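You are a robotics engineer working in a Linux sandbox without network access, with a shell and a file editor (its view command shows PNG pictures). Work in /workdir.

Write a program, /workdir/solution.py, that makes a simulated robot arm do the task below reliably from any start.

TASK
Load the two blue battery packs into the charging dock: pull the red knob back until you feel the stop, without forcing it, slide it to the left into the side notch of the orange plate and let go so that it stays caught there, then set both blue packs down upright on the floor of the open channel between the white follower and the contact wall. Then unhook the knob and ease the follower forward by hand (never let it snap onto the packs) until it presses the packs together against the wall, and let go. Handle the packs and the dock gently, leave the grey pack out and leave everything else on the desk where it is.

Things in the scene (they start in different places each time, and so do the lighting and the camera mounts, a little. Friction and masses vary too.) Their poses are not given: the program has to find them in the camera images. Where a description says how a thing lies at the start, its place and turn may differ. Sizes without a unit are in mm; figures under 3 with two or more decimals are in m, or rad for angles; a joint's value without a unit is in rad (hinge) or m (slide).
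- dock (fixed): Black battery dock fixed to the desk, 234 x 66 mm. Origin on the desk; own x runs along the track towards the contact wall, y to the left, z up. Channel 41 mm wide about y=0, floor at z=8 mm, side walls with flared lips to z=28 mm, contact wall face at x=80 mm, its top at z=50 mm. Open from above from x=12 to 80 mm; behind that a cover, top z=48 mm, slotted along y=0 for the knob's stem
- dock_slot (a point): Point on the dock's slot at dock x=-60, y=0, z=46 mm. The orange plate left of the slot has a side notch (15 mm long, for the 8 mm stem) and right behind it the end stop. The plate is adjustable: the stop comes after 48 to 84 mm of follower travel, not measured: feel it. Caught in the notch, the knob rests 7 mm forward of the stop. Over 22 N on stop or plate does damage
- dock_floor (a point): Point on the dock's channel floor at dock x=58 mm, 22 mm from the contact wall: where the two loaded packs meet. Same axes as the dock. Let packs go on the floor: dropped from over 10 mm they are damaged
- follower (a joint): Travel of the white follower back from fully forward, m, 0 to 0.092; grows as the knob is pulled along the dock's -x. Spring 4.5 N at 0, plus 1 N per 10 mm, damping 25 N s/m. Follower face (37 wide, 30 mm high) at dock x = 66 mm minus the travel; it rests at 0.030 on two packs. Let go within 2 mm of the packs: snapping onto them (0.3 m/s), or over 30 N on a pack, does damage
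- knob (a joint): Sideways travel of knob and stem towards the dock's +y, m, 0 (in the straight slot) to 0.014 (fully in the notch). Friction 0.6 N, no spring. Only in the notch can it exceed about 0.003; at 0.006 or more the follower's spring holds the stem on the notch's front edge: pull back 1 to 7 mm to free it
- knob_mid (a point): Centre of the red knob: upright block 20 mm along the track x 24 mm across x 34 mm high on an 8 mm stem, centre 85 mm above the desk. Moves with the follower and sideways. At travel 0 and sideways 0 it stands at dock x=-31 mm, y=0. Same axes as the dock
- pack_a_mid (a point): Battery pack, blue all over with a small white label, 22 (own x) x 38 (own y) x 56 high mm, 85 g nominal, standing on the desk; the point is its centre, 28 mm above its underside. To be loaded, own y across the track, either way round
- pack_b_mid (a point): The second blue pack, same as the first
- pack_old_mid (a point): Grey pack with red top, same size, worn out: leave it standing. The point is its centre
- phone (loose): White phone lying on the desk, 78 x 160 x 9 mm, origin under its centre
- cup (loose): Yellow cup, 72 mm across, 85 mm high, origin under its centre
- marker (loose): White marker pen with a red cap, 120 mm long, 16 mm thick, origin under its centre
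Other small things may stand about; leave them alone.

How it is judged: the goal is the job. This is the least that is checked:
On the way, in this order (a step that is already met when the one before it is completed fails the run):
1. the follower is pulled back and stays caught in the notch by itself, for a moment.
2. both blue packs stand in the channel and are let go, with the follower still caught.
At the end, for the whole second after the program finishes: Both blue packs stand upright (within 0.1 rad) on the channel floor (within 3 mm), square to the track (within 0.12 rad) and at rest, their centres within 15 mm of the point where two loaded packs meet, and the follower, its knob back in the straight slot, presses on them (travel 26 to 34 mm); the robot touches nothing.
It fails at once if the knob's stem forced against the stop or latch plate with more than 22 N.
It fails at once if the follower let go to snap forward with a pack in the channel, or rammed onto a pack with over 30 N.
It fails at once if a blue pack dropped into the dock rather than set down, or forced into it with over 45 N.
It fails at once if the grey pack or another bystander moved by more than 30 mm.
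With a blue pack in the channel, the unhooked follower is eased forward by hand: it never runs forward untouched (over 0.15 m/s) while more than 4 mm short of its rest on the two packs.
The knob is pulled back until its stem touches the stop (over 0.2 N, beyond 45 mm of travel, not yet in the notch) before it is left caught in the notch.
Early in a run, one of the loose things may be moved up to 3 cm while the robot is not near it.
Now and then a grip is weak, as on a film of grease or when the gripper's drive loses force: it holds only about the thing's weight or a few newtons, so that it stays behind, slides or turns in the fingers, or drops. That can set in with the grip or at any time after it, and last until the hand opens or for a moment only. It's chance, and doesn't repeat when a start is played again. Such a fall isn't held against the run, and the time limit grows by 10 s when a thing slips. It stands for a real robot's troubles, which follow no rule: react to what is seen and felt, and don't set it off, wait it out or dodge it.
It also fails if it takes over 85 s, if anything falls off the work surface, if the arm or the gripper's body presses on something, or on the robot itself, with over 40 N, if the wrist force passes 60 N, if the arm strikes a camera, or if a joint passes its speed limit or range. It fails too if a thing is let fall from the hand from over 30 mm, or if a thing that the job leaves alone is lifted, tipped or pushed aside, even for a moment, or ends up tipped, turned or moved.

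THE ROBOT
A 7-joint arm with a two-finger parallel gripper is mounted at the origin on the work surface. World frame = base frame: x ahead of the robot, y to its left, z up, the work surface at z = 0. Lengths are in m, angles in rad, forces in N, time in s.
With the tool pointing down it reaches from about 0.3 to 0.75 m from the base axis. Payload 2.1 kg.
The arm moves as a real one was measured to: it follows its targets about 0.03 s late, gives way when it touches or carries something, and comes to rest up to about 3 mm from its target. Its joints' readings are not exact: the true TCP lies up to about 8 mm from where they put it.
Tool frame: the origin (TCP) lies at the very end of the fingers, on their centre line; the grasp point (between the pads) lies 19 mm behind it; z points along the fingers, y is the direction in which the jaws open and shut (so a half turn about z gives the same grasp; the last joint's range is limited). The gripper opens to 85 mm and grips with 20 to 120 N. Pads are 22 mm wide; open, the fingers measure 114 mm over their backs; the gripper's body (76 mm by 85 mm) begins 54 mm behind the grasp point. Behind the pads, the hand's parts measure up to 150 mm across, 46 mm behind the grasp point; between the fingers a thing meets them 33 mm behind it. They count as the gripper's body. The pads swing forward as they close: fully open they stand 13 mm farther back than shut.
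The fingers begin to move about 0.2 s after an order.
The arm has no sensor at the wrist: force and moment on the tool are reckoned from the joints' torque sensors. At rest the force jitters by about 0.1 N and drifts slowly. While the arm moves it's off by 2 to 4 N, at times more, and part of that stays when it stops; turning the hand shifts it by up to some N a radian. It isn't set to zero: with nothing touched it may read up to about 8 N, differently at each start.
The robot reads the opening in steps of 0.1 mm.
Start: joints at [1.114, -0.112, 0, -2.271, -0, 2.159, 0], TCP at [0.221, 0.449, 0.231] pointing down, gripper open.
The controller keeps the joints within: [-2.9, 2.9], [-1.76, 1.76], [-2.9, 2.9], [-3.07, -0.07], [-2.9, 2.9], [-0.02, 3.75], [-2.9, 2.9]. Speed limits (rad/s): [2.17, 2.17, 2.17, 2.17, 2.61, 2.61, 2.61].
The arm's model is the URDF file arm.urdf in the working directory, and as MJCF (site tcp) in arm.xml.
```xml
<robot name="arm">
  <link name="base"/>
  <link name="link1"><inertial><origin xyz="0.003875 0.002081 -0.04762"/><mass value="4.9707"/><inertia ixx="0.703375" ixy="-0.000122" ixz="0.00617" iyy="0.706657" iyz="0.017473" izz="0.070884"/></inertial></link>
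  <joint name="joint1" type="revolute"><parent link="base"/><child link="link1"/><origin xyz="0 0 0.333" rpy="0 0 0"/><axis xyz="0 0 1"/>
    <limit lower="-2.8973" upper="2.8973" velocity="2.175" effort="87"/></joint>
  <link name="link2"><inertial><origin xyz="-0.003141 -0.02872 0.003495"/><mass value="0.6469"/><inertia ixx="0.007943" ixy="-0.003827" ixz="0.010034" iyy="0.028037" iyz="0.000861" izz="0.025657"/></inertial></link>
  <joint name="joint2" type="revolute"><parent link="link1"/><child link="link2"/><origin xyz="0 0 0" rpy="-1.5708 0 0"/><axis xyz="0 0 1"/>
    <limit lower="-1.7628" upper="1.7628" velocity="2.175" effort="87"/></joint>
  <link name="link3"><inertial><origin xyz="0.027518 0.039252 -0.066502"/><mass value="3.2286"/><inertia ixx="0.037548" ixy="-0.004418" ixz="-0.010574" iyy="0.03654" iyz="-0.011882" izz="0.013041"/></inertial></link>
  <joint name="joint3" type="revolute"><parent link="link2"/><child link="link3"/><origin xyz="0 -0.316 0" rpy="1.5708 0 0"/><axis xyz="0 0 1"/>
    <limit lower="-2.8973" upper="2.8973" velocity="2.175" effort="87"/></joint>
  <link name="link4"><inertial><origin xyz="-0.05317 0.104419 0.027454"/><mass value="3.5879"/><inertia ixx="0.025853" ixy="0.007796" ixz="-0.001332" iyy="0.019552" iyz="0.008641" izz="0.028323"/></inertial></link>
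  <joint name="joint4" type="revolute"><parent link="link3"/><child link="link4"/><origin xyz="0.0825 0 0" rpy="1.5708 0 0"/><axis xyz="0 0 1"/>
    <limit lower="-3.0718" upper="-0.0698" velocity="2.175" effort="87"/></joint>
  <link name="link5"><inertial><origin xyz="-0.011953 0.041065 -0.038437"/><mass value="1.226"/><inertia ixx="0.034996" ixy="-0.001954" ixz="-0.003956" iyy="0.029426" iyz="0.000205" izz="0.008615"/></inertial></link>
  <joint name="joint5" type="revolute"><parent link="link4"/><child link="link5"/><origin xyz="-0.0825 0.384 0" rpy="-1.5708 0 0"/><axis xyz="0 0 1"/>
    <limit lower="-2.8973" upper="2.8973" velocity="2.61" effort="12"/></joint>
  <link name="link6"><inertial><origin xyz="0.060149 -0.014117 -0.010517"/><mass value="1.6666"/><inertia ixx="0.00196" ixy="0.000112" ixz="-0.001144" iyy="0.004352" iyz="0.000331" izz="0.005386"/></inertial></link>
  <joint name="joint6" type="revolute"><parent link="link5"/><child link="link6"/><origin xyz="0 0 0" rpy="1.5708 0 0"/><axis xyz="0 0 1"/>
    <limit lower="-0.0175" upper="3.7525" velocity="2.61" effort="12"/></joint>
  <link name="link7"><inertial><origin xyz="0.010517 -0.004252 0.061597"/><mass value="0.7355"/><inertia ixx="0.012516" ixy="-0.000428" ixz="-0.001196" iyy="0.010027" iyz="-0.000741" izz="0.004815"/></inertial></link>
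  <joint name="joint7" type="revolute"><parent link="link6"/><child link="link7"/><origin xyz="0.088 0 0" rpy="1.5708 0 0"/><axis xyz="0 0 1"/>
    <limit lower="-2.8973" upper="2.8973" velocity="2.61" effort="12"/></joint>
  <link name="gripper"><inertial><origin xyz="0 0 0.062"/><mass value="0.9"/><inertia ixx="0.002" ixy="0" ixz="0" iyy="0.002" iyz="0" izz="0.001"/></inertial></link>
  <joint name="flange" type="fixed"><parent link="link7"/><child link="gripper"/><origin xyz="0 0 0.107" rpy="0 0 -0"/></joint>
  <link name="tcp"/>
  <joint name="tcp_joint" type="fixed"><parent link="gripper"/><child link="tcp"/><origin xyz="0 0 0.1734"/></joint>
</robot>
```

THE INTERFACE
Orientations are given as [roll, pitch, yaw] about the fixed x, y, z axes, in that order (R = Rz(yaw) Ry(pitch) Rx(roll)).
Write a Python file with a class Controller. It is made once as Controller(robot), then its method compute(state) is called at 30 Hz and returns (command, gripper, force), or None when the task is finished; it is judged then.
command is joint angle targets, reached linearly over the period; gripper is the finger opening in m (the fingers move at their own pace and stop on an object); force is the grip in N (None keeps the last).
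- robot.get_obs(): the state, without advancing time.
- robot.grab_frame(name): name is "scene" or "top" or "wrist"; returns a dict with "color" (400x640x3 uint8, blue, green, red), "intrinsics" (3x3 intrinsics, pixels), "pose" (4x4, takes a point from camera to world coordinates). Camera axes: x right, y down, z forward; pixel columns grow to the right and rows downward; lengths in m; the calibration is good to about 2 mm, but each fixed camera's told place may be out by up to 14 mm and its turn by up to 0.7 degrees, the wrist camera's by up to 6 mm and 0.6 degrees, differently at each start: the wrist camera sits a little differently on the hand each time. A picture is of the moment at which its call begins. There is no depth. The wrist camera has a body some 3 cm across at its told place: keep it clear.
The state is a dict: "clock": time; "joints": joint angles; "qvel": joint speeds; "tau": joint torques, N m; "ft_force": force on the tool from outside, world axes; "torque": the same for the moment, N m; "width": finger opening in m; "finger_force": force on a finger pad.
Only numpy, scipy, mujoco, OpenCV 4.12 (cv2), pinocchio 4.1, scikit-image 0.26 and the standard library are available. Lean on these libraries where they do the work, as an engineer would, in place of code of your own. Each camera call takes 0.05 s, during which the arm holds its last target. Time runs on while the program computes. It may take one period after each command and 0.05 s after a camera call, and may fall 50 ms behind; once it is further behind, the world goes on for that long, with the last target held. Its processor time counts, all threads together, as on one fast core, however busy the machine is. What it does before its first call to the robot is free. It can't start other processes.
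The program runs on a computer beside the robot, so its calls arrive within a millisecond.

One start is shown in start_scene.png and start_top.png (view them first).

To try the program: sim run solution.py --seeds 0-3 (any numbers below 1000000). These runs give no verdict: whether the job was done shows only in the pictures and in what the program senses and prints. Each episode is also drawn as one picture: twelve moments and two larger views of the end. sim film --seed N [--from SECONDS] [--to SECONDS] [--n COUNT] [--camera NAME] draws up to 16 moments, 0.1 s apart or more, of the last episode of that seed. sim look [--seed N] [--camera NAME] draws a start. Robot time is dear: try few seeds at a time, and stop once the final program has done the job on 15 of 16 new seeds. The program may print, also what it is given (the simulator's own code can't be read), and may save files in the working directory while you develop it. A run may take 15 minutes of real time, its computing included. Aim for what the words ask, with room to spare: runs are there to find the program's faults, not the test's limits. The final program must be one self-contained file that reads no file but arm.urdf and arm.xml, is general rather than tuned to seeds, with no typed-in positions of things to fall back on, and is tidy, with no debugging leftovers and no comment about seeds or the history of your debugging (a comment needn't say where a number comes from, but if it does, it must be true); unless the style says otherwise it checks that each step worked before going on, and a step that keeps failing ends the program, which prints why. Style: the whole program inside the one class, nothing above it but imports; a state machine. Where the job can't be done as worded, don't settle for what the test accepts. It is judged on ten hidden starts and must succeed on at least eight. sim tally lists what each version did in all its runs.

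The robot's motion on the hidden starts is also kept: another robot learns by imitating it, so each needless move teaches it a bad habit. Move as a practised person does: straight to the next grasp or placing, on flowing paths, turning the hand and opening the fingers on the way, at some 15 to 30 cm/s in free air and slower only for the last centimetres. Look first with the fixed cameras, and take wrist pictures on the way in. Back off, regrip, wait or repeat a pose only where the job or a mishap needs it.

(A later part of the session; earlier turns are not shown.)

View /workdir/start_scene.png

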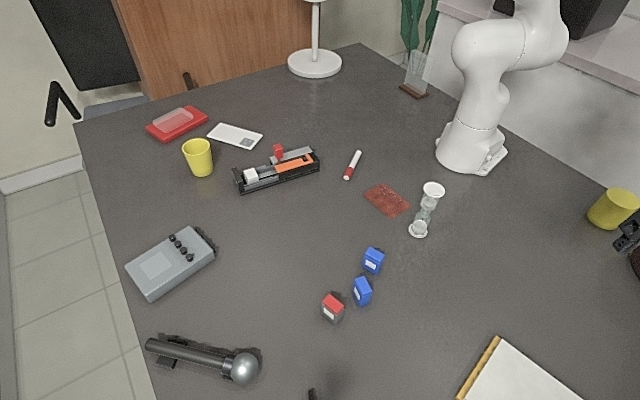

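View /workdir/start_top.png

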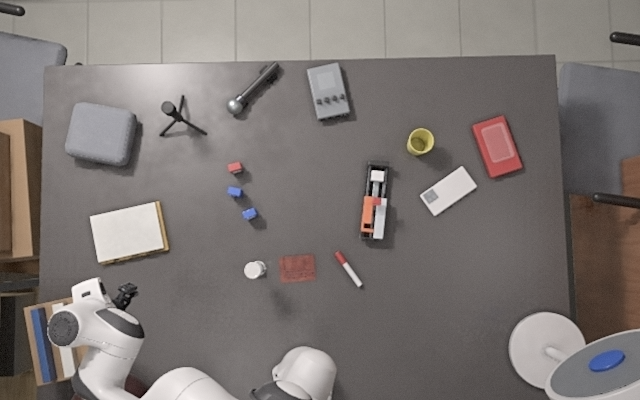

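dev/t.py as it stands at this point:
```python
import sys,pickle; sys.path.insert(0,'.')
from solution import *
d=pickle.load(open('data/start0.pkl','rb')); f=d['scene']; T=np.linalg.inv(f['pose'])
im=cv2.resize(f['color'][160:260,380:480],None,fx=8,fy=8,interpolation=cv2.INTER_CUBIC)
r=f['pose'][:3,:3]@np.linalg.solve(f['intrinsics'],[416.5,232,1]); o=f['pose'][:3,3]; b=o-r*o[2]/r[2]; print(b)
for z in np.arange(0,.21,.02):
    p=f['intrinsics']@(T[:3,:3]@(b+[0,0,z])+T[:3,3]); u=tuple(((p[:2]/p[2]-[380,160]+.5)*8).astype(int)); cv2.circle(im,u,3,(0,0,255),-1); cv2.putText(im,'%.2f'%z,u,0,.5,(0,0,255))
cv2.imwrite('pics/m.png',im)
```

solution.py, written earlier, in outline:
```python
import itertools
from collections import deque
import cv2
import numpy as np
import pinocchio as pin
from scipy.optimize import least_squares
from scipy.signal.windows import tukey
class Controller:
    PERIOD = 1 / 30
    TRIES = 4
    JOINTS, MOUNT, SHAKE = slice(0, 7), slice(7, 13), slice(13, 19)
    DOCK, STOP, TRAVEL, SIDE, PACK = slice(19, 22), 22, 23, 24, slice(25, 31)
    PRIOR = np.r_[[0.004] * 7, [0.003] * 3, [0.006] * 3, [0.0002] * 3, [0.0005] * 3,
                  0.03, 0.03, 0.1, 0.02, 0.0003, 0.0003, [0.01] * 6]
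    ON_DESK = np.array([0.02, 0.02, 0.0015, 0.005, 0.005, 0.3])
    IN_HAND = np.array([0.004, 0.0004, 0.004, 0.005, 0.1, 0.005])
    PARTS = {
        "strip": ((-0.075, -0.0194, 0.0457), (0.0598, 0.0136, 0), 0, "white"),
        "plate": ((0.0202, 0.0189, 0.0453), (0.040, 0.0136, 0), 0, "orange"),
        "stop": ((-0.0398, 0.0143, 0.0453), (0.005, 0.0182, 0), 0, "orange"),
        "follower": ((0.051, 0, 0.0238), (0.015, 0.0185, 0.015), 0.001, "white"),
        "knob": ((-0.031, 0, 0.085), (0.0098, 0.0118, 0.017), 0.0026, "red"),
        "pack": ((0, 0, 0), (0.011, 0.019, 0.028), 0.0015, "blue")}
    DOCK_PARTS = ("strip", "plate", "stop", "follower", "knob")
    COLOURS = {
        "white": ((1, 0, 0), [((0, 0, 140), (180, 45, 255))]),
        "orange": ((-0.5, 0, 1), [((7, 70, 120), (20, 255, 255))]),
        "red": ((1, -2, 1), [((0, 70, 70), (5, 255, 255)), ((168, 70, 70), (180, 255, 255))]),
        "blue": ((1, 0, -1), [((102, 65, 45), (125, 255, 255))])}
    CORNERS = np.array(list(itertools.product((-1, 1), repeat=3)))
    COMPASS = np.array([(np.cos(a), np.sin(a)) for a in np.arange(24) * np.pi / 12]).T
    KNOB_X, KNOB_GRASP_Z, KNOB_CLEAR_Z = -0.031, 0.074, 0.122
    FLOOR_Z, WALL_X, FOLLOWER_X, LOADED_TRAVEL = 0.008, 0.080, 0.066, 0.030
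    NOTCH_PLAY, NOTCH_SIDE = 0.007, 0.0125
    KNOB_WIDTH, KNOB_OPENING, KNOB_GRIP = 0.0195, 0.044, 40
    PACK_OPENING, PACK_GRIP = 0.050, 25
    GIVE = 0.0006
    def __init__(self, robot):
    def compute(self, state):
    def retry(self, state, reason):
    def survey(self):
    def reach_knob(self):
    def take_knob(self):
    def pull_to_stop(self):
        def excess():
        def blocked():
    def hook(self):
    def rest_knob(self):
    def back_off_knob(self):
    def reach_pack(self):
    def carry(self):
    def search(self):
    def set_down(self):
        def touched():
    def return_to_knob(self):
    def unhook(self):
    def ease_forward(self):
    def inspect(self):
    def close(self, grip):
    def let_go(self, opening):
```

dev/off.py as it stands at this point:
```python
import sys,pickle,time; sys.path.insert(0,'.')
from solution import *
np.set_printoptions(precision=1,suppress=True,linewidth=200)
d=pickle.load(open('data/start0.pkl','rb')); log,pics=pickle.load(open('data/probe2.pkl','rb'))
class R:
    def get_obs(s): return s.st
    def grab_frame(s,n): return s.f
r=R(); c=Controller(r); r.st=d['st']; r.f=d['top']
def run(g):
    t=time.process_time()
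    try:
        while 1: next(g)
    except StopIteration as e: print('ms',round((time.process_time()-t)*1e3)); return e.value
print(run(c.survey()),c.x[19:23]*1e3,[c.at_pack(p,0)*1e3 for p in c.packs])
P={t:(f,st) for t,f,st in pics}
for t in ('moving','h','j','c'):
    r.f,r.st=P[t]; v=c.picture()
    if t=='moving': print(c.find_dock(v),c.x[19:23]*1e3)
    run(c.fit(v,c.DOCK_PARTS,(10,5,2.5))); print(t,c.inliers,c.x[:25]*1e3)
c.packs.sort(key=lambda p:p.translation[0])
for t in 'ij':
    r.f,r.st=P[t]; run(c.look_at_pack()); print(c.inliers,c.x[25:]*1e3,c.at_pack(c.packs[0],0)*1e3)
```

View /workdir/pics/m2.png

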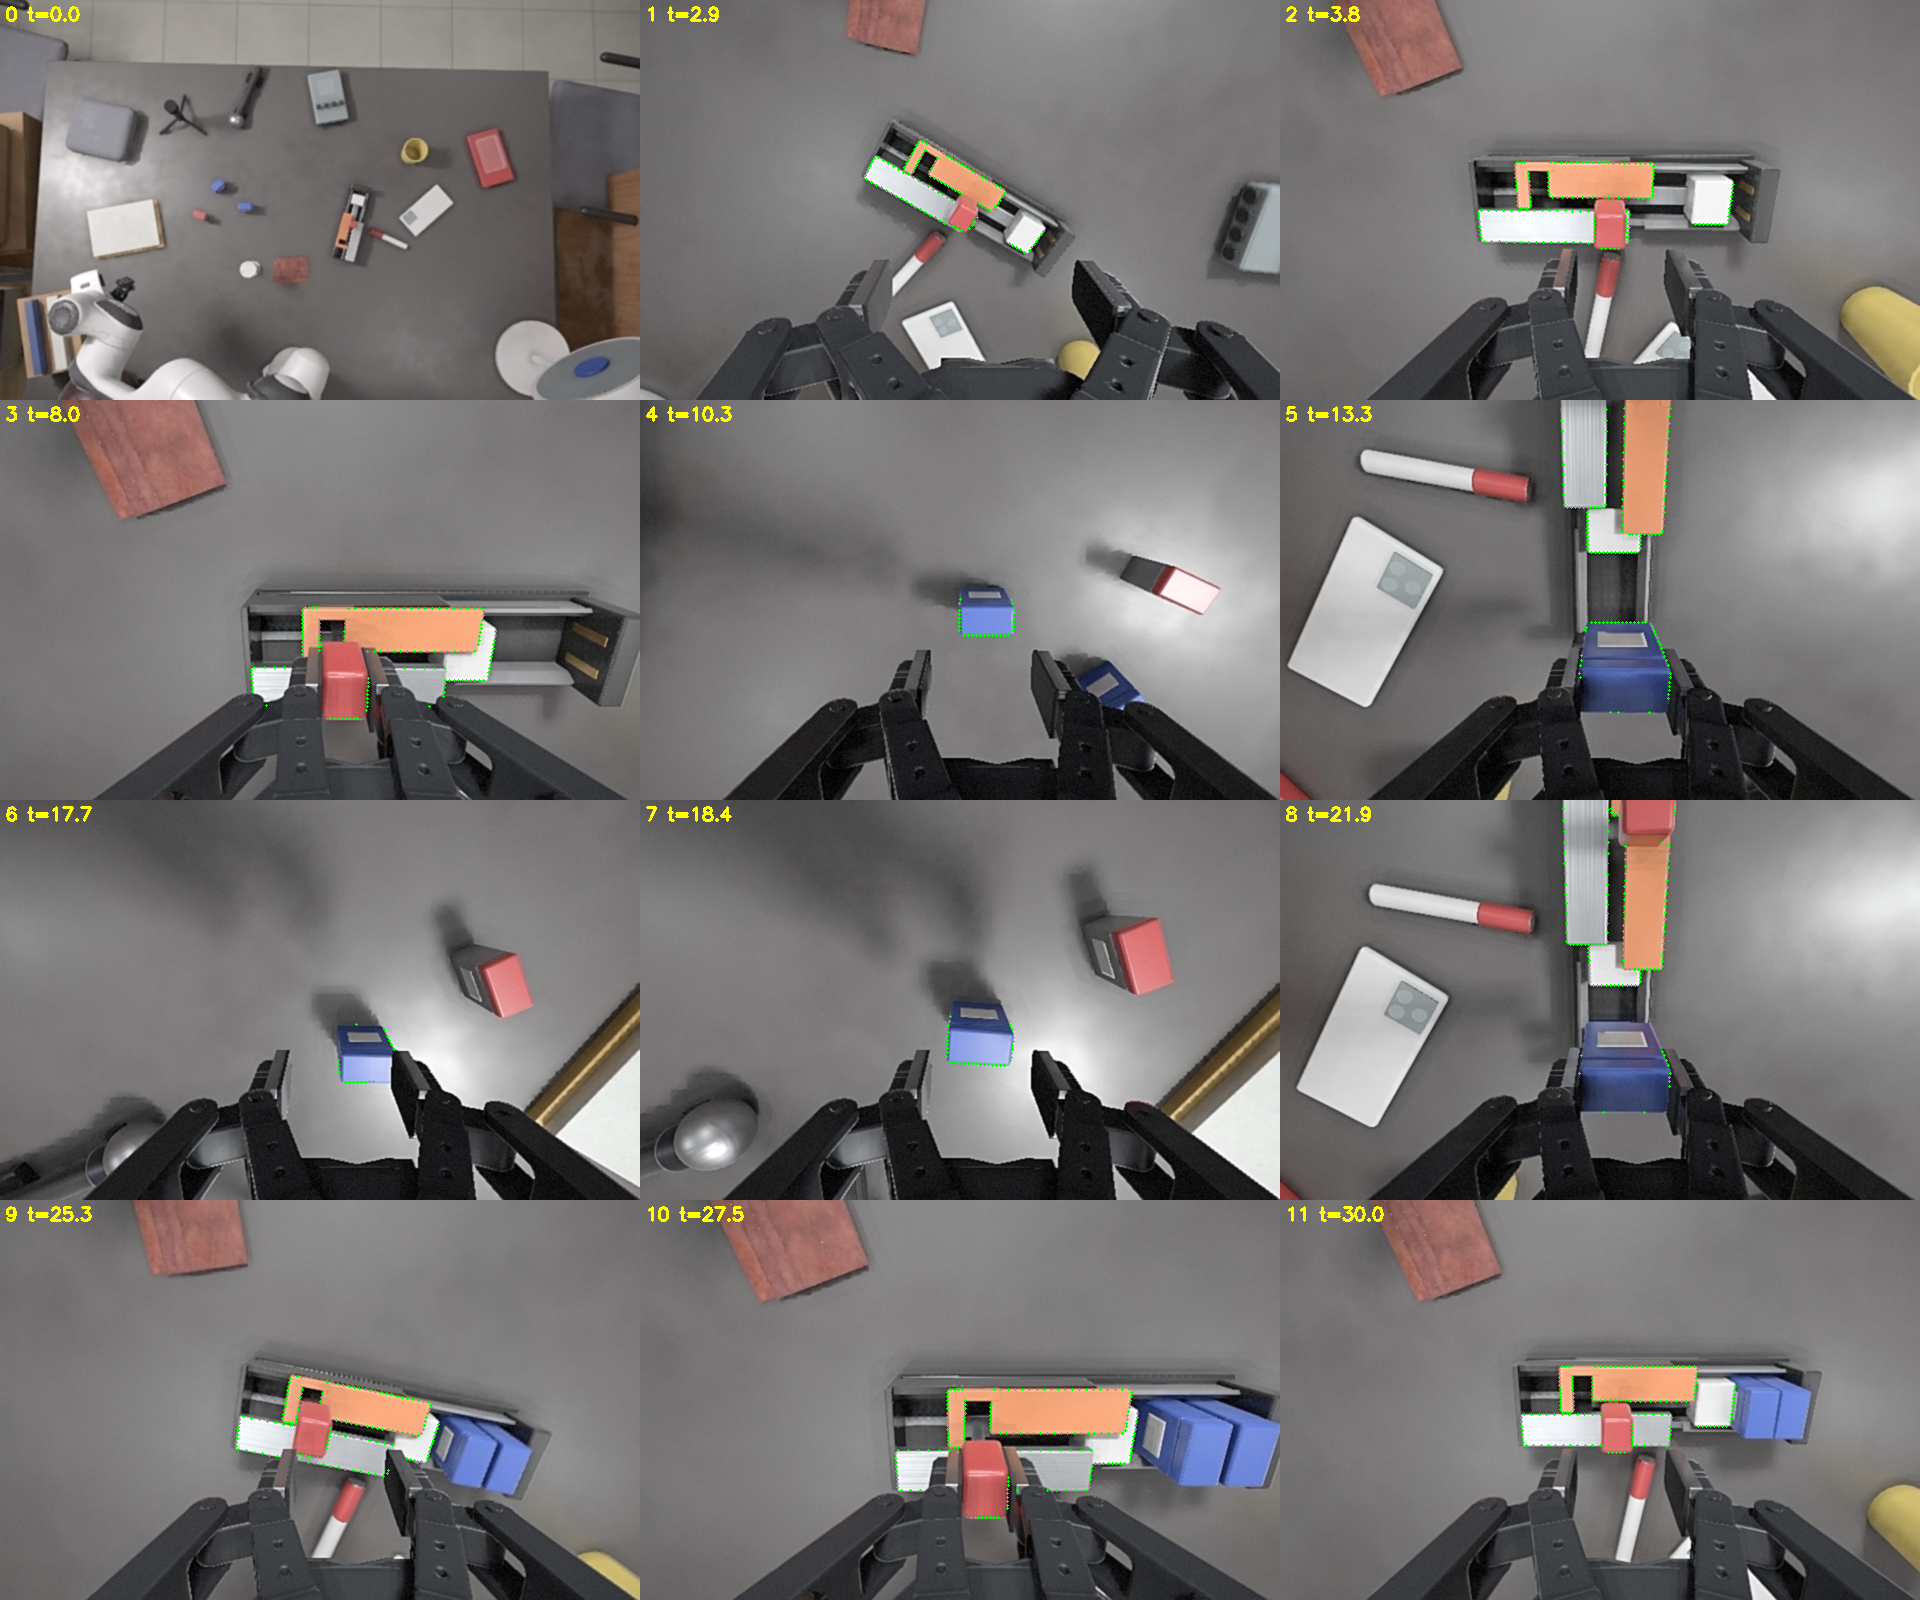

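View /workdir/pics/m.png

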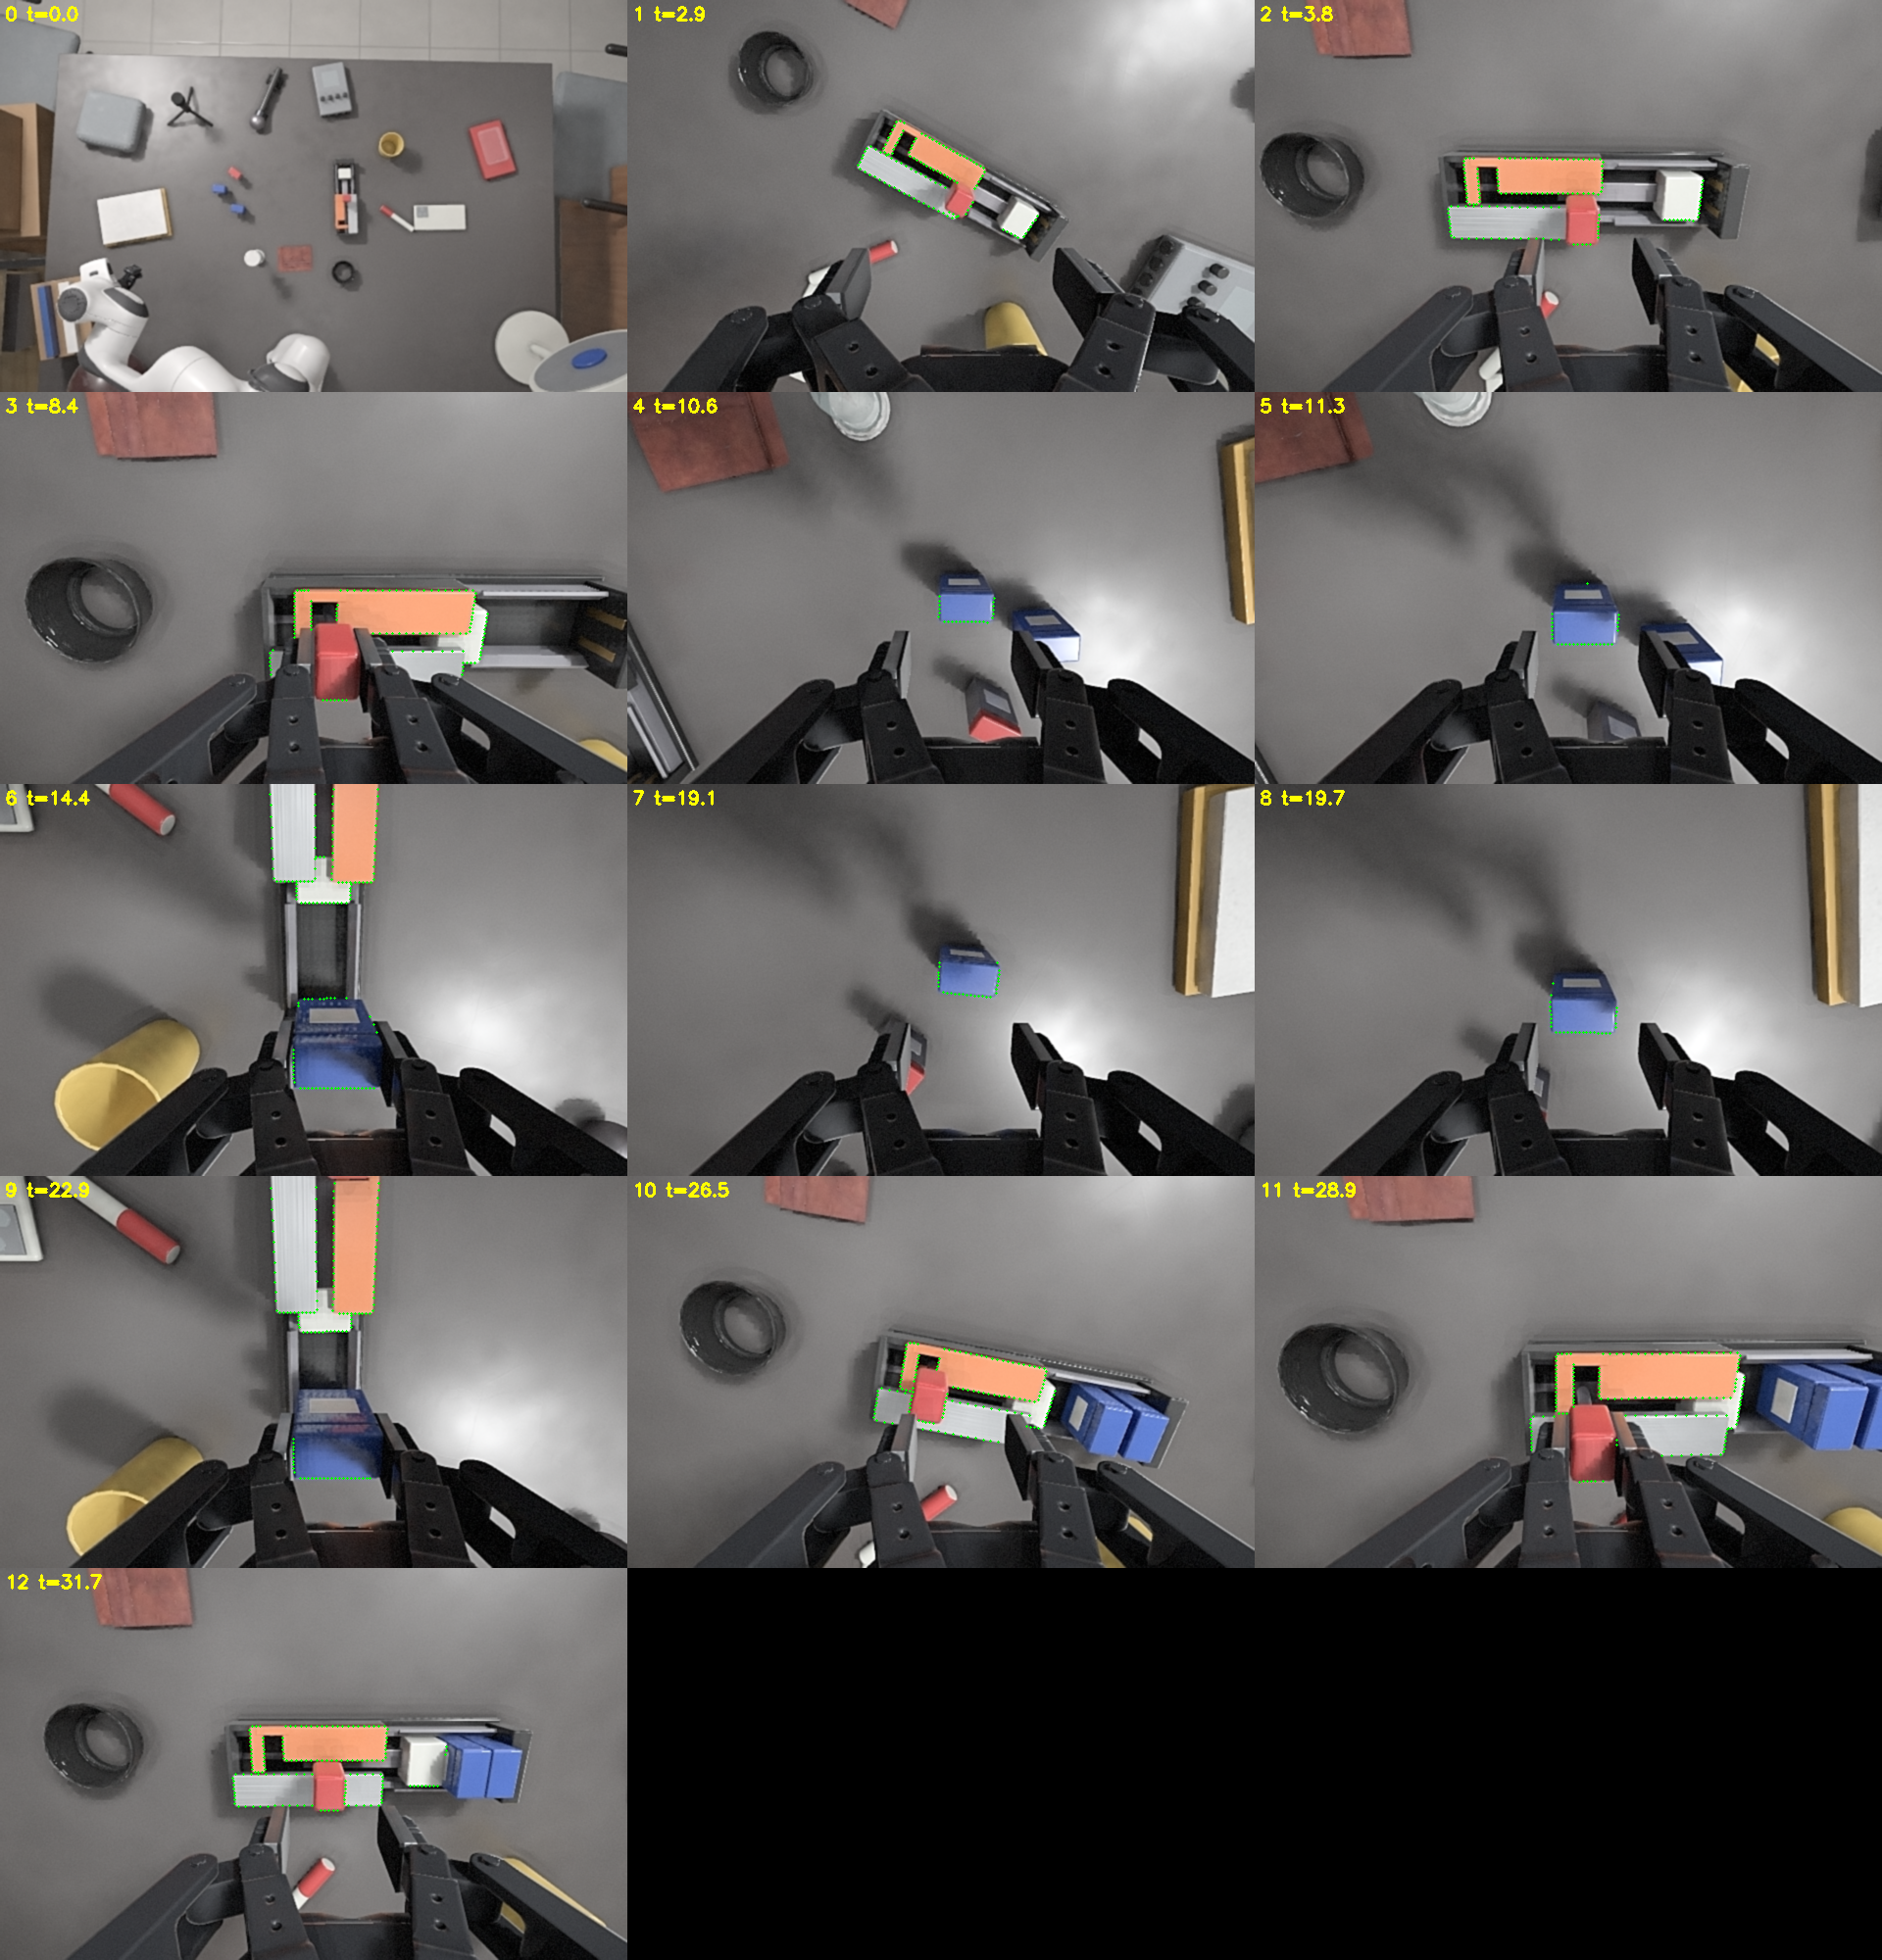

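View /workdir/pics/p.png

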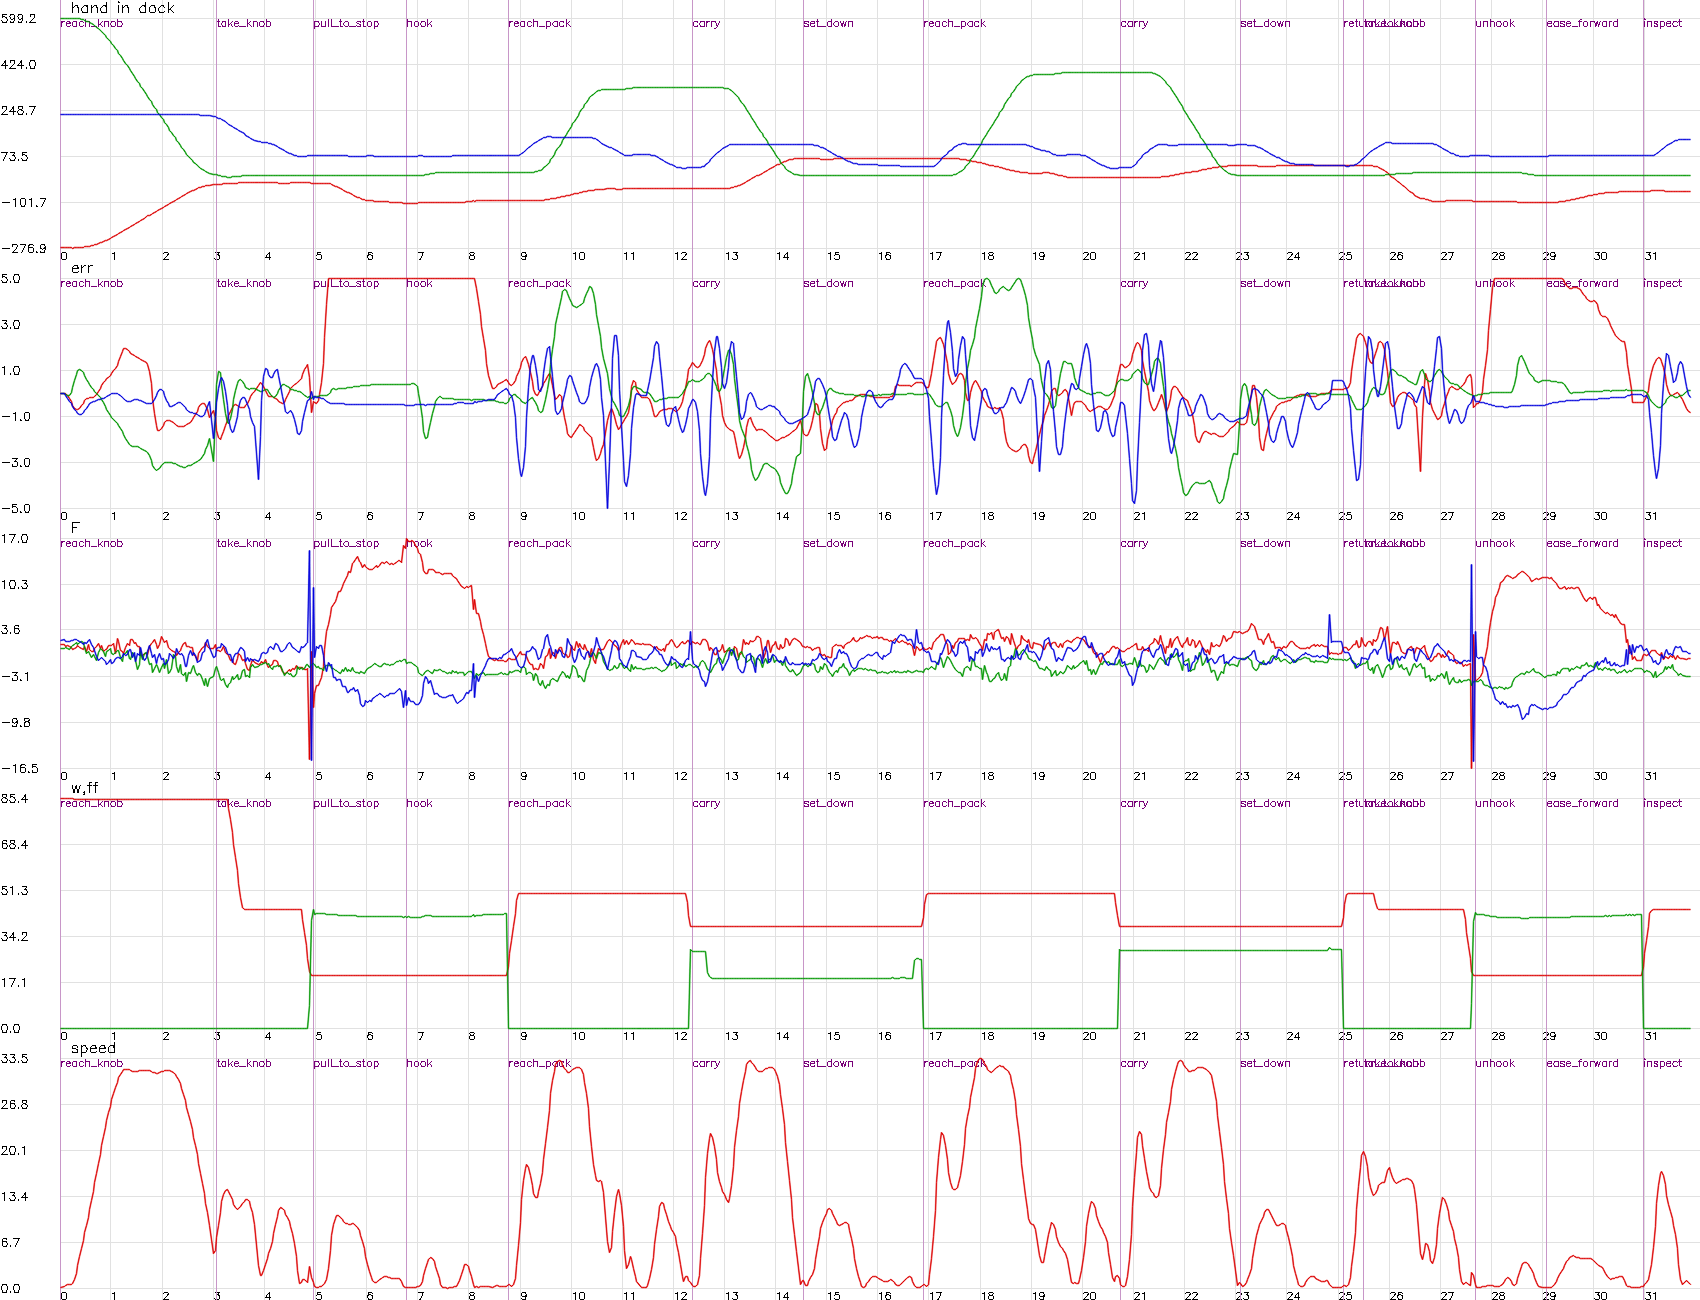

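```bash
cd /workdir; cat > dev/calib2.py <<'E'
import sys,pickle; sys.path.insert(0,'.')
from solution import *
np.set_printoptions(precision=2,suppress=True,linewidth=170)
class C(Controller):
    L=np.zeros(5)
    def project(s,view,pose,points):
        p=points@pose.rotation.T+pose.translation; n=p[...,:2]/p[...,2:]; r2=(n*n).sum(-1,keepdims=True)
        return n*(1+s.L[0]+s.L[1]*r2+s.L[4]*r2*r2)*view['K'][0,0]+view['K'][:2,2]+s.L[2:4]*300
def go(V,x,free):
    c=C(None); c.L=np.zeros(5); names=c.DOCK_PARTS
    z=np.r_[x[:13],x[19:23],np.zeros(5),[v['x1'][23:25] for v in V][0]*0]; n=len(z)-2; z=np.r_[z[:n],np.ravel([v['x1'][23:25] for v in V])]
    def X(z,i):
        y=x.copy(); y[13:19]=0; y[:13]=z[:13]; y[19:23]=z[13:17]; c.L=z[17:22]; y[23:25]=z[n+2*i:n+2*i+2]; return y
    def T(y,v,p): return c.camera(v,y).inverse()*c.dock(y)*pin.SE3(np.eye(3),c.part_offset(p,y))
    for reach in (3,2):
        M=[(i,p,c.edges(v,p,T(X(z,i),v,p),reach)) for i,v in enumerate(V) for p in names]
        def res(z): return np.r_[np.concatenate([(c.project(V[i],T(X(z,i),V[i],p),P)*N).sum(1)-d for i,p,(P,N,d) in M]),z[:13]/c.PRIOR[:13]*.5,z[17:22]/free]
        r=least_squares(res,z,loss='soft_l1',f_scale=.3,x_scale=1e-3); z=r.x
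    print('cost %.1f'%r.cost,'j',z[:7]*1e3,'m',z[7:13]*1e3,'lens',z[17:22]*1e3)
c=Controller(None)
log,pics=pickle.load(open('data/probe2.pkl','rb')); 
L,P,_=pickle.load(open('data/run0.pkl','rb')); x=P[2]['x1']
V=[dict(image=cv2.GaussianBlur(f['color'],(0,0),.7),K=f['intrinsics'],joints=st['joints'],mount=c.forward(st['joints']).inverse()*pin.SE3(f['pose']),x1=x) for t,f,st in pics[1:]]
S=[(V,x)]
for k in (1,2,3,4):
    L,P,_=pickle.load(open(f'data/run{k}.pkl','rb')); V=[v for v in P[1:] if 'x1' in v]
    for v in V: v['mount']=pin.SE3(v['mount'])
    print(V[0]['K'].ravel()); S.append((V,V[-1]['x1']))
for V,x in S:
    for free in ([1e-6]*5,[1e-6,1,1e-6,1e-6,1e-6],[1,1,1,1,1e-6]): go(V,x,np.array(free))
    print()
E
python dev/calib2.py
```

```text
[312.21   0.   320.23   0.   312.21 198.27   0.     0.     1.  ]
[312.21   0.   320.23   0.   312.21 198.27   0.     0.     1.  ]
[312.21   0.   320.23   0.   312.21 198.27   0.     0.     1.  ]
[312.21   0.   320.23   0.   312.21 198.27   0.     0.     1.  ]
cost 40.2 j [  0.     2.99   5.91  -1.08  -4.64 -14.4    0.97] m [-2.43 -3.85 -1.03  4.22  5.03  8.84] lens [-0.  0.  0. -0.  0.]
cost 46.2 j [ -0.     2.39   4.74  -2.19  -4.7  -14.29   1.  ] m [-2.3  -3.86 -1.35  4.08  4.52  9.29] lens [ 0.    3.17  0.   -0.   -0.  ]
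cost 44.5 j [  0.     1.33   3.56  -3.33  -5.09 -14.05   0.97] m [-2.15 -3.97 -1.04  5.44  6.42  9.97] lens [-0.51  1.35  2.68 -1.85 -0.  ]

cost 44.3 j [ -0.     2.35  19.02  -1.1   -1.35 -20.02   1.48] m [ 3.74 -3.77 -1.92  0.    1.14  4.17] lens [ 0. -0.  0.  0. -0.]
cost 45.4 j [  0.     2.74  18.5   -1.89  -0.5  -19.93   1.48] m [ 3.85 -3.91 -2.18 -1.16  0.74  3.82] lens [ 0.   -8.36  0.   -0.    0.  ]
cost 44.8 j [  0.     1.04  16.36  -1.4   -0.32 -20.87   1.55] m [ 3.95 -4.51 -3.05 -1.38  0.66  4.05] lens [ 8.4  -2.66  0.8  -1.11  0.  ]

cost 48.8 j [-0.    2.17 11.44 -0.46 -4.18 -8.89 -0.83] m [  1.27  -3.24  -3.24   8.59 -11.2   -7.72] lens [ 0. -0.  0.  0.  0.]
cost 49.3 j [-0.    2.34 11.05 -0.42 -4.17 -9.1  -0.83] m [  1.26  -3.27  -3.25   8.36 -11.14  -7.47] lens [ 0.   -1.98  0.    0.    0.  ]
cost 48.7 j [  0.     2.17   9.71   1.03  -4.69 -10.32  -0.73] m [  1.15  -3.49  -4.09   7.93 -12.02  -5.76] lens [ 5.68  1.03 -1.29  0.12  0.  ]

cost 64.1 j [  0.     3.46  12.32   1.67  -3.01 -14.66   2.23] m [ 0.41  1.65 -5.73  4.25 -2.49  6.39] lens [ 0.  0. -0. -0.  0.]
cost 63.3 j [ -0.     4.22  11.64   2.15  -3.26 -14.85   2.28] m [ 0.39  1.77 -5.98  4.5  -2.47  6.91] lens [ 0.    0.61 -0.   -0.    0.  ]
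cost 60.7 j [ -0.     3.25  11.14   1.66  -2.22 -13.91   2.17] m [ 0.54  1.34 -6.34  6.69 -2.43  5.74] lens [ 3.69  0.82  0.97 -3.99  0.  ]

cost 39.5 j [ -0.    -2.07   0.84  -3.86  -3.73 -15.77   2.24] m [ 0.16 -1.77  1.54  2.36 -1.31 10.13] lens [ 0. -0.  0. -0. -0.]
cost 40.4 j [ -0.    -1.55   1.    -3.36  -3.45 -16.11   2.18] m [ 0.12 -1.89  1.79  1.85 -1.14 10.03] lens [ 0.   -9.98 -0.   -0.    0.  ]
cost 40.4 j [ -0.    -1.59   0.68  -2.36  -1.69 -16.23   1.98] m [ 0.26 -2.38  1.77  5.72 -0.68  7.78] lens [ 1.77 -8.2   1.56 -6.29  0.  ]
```

```bash
cd /workdir; cat > dev/calib3.py <<'E'
import sys,pickle; sys.path.insert(0,'.')
from solution import *
np.set_printoptions(precision=2,suppress=True,linewidth=170)
c=Controller(None); names=c.DOCK_PARTS
log,pics=pickle.load(open('data/probe2.pkl','rb')); S=[]
for k in (0,1,2,3,4):
    L,P,_=pickle.load(open(f'data/run{k}.pkl','rb')); V=[v for v in P[1:] if 'x1' in v]
    for v in V: v['mount']=pin.SE3(v['mount'])
    x=V[-1]['x1']
    if k==0: V=V+[dict(image=cv2.GaussianBlur(f['color'],(0,0),.7),K=f['intrinsics'],joints=st['joints'],mount=c.forward(st['joints']).inverse()*pin.SE3(f['pose']),x1=P[2]['x1']) for t,f,st in pics[1:]]
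    S.append((V,x))
def T(y,v,p): return c.camera(v,y).inverse()*c.dock(y)*pin.SE3(np.eye(3),c.part_offset(p,y))
ds=np.full((5,7),.003); ds[:3,5:]=1e-7; ds[3,[0,1,3,5]]=1e-7; ds[4,[1,5]]=1e-7; ds[3,6]=1e-7; ds[4,2]=1e-7; ds[2,0]=1e-7
z=[np.zeros(35)]; idx=[]; n=35
for V,x in S:
    z.append(np.r_[x[:13],x[19:23]]); a=n; n+=17; I=[]
    for v in V: z.append(v['x1'][23:25]); I.append(n); n+=2
    idx.append((a,I))
z=np.concatenate(z)
def X(z,k,i):
    a,I=idx[k]; y=np.zeros(31); y[:13]=z[a:a+13]; y[19:23]=z[a+13:a+17]; y[23:25]=z[I[i]:I[i]+2]; return y
M=[]
for k,(V,x) in enumerate(S):
    for i,v in enumerate(V):
        for j,p in enumerate(names):
            t=T(X(z,k,i),v,p); P,N,d=c.edges(v,p,t,3)
            if len(P):
                ce,h,r,_=c.PARTS[p]; core=np.clip(P-ce,-(np.array(h)-r),np.array(h)-r); out=(P-ce-core)/max(r,1e-9)
                M.append((k,i,j,p,P,N,d,core/np.maximum(np.array(h)-r,1e-9),out))
def res(z):
    E=z[:35].reshape(5,7); r=[]
    for k,i,j,p,P,N,d,u,out in M:
        v=S[k][0][i]; Q=P+E[j,:3]+u*(E[j,3:6]-E[j,6])+out*E[j,6]
        r.append((c.project(v,T(X(z,k,i),v,p),Q)*N).sum(1)-d)
    for k,(a,I) in enumerate(idx):
        r.append(z[a:a+13]/c.PRIOR[:13])
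        for i,b in enumerate(I): r.append((z[b:b+2]-S[k][0][i]['x1'][23:25]*(S[k][0][i]['x1'][23]>.01))/(.003 if S[k][0][i]['x1'][23]>.01 else 1e-5))
    return np.r_[np.concatenate(r),z[:35]/ds.ravel()]
m=sum(len(a[4]) for a in M)
for it in range(2):
    r0=res(z); J=np.array([res(z+1e-7*e)-r0 for e in np.eye(len(z))]).T/1e-7; dz=0*z
    for _ in range(10):
        w=np.ones(len(r0)); w[:m]=1/(1+((r0+J@dz)[:m]/.4)**2)*2; dz=-np.linalg.solve(J.T@(J*w[:,None]),J.T@(w*r0))
    z=z+dz
print(np.median(abs(res(z)[:m])))
for a,I in idx: print(z[a:a+7]*1e3,z[a+7:a+13]*1e3,z[a+13:a+17]*1e3)
for p,d in zip(names,z[:35].reshape(5,7)): print(p,(c.PARTS[p][0]+d[:3])*1e3,(c.PARTS[p][1]+d[3:6])*1e3,round((c.PARTS[p][2]+d[6])*1e3,2))
E
time python dev/calib3.py
```

```text
0.1722490138672299
[  0.     2.61   5.38  -0.03  -4.7  -14.41   2.5 ] [-2.57 -4.45  0.22  3.87  5.5   8.11] [ 487.98  -38.19 -292.02   68.08]
[ 0.    0.85  4.36 -2.39 -3.73 -9.06  3.05] [ 5.34 -3.3   0.    5.61 -6.12  3.64] [ 630.52 -113.21  201.53   78.  ]
[-0.    0.79  4.21 -1.01 -4.91 -8.94  0.49] [  1.31  -4.55  -2.     5.12 -11.61  -2.89] [ 471.25 -174.99 -248.64   58.38]
[ -0.     0.11   4.17  -0.11  -3.55 -10.95   3.65] [ 1.16  0.71 -3.36  3.28 -5.95  6.44] [ 613.54  -13.04 -256.08   79.73]
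[ -0.    -2.16   0.89  -2.34  -3.69 -10.07   2.72] [ 0.78 -1.45  3.54  5.8  -4.2   4.9 ] [ 521.54 -140.74   40.31   74.67]
strip [-75.05 -19.46  44.56] [59.85 13.6   0.  ] -0.0
plate [20.28 18.98 43.99] [40.08 13.62  0.  ] -0.0
stop [-39.8   14.34  44.04] [ 4.98 18.31  0.  ] -0.0
follower [51.  0. 23.] [15.   18.44 15.  ] 1.0
knob [-31.05  -0.    85.  ] [ 9.71 11.86 17.  ] 4.11

real	0m7.514s
user	0m7.365s
sys	0m0.355s
```

```bash
cd /workdir; for s in $(seq 12 59); do sim look --seed $s --camera top; done | tail -1; cat > dev/t.py <<'E'
import sys,pickle; sys.path.insert(0,'.')
from solution import *
out=[]
for k,i,u,v in ((4,4,430,250),(4,5,450,265),(2,7,340,232),(2,8,345,268),(4,9,345,268),(2,4,510,185)):
    im=pickle.load(open(f'data/run{k}.pkl','rb'))[1][i]['image'][v-60:v+60,u-60:u+60]
    f=im.astype(float); h=cv2.cvtColor(im,cv2.COLOR_BGR2HSV)
    d=f[...,0]-(f[...,2]+f[...,1])/2
    g=lambda a:cv2.cvtColor(np.clip(a,0,255).astype(np.uint8),cv2.COLOR_GRAY2BGR)
    out.append(cv2.resize(np.vstack([im,g(d*4+40),g((d>14)*128+(d>22)*127),g(h[...,1])]),None,fx=2.5,fy=2.5))
cv2.imwrite('pics/m.png',np.hstack(out))
E
python dev/t.py
```

View /workdir/pics/m.png

```text
picture: /workdir/pics/look_65.png
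```

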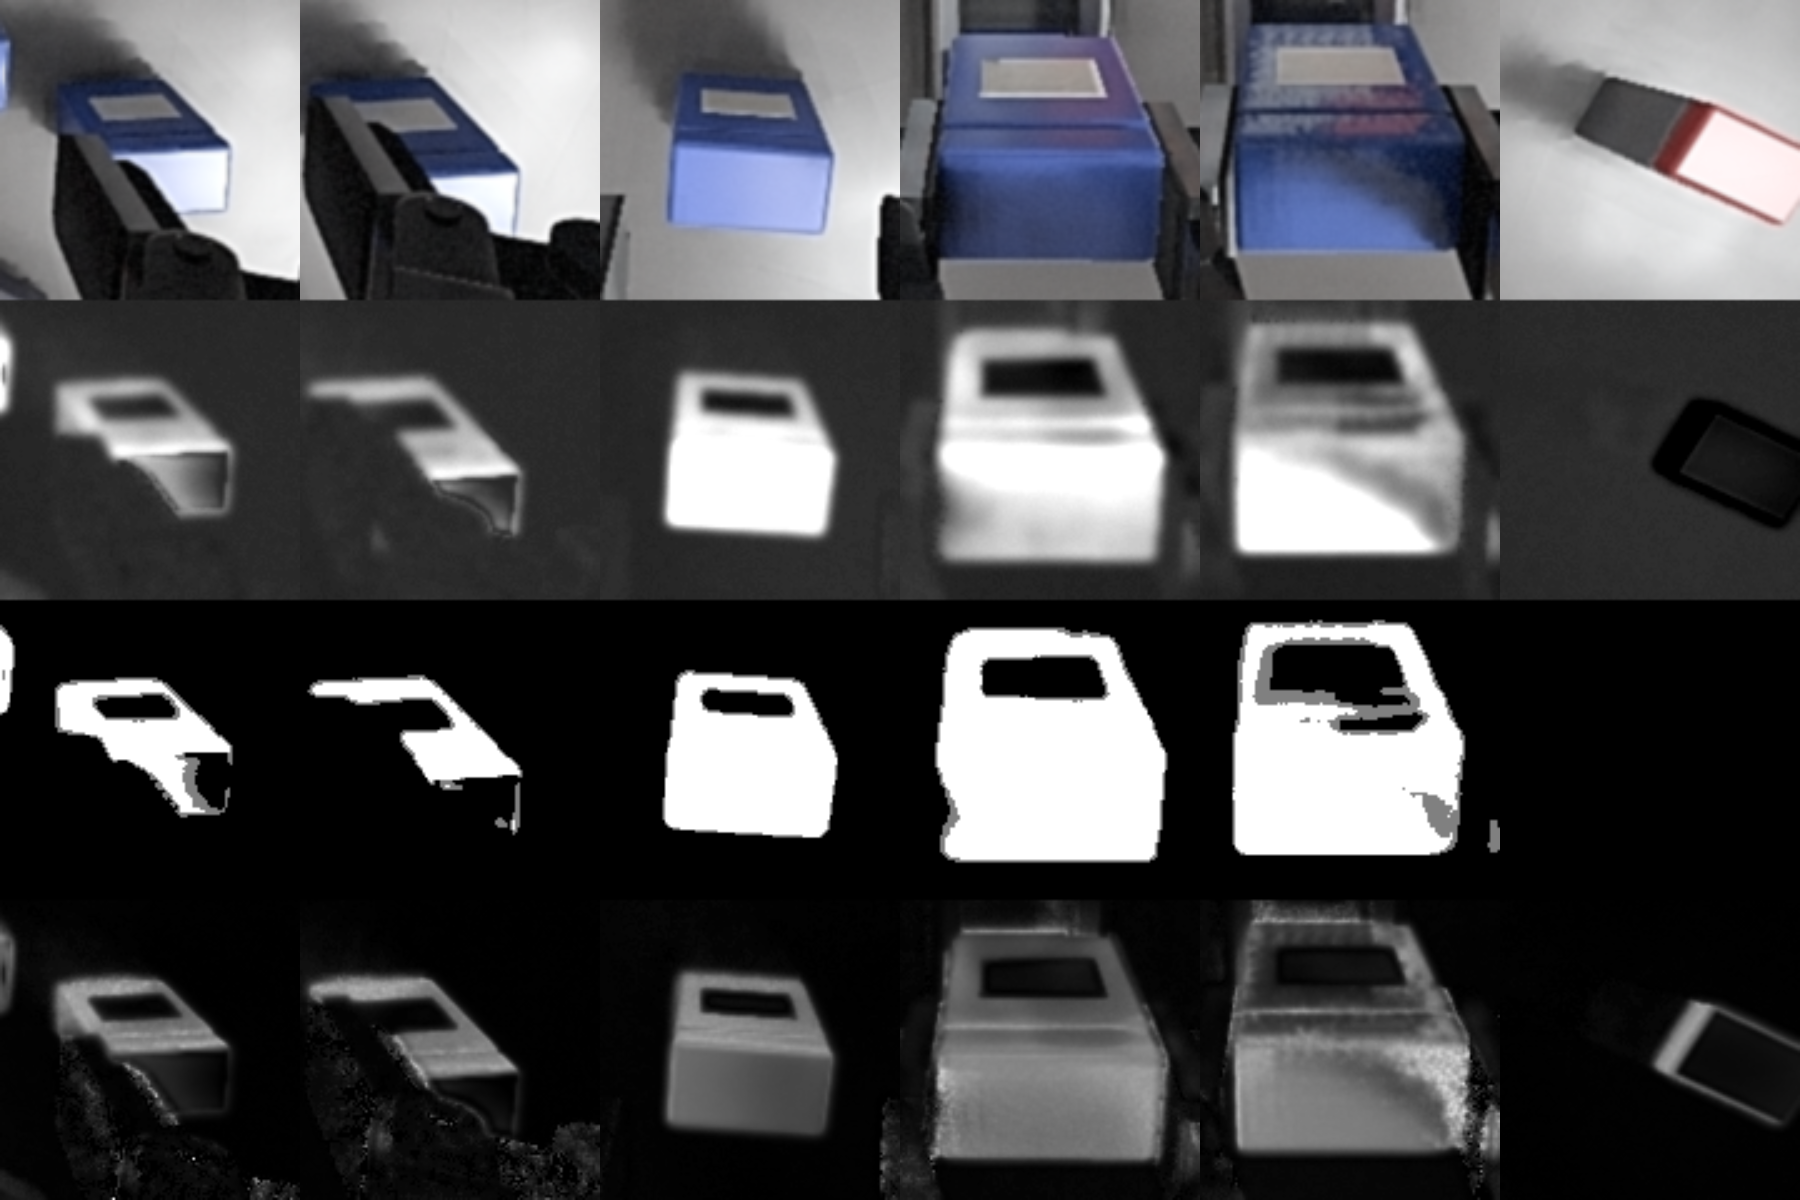

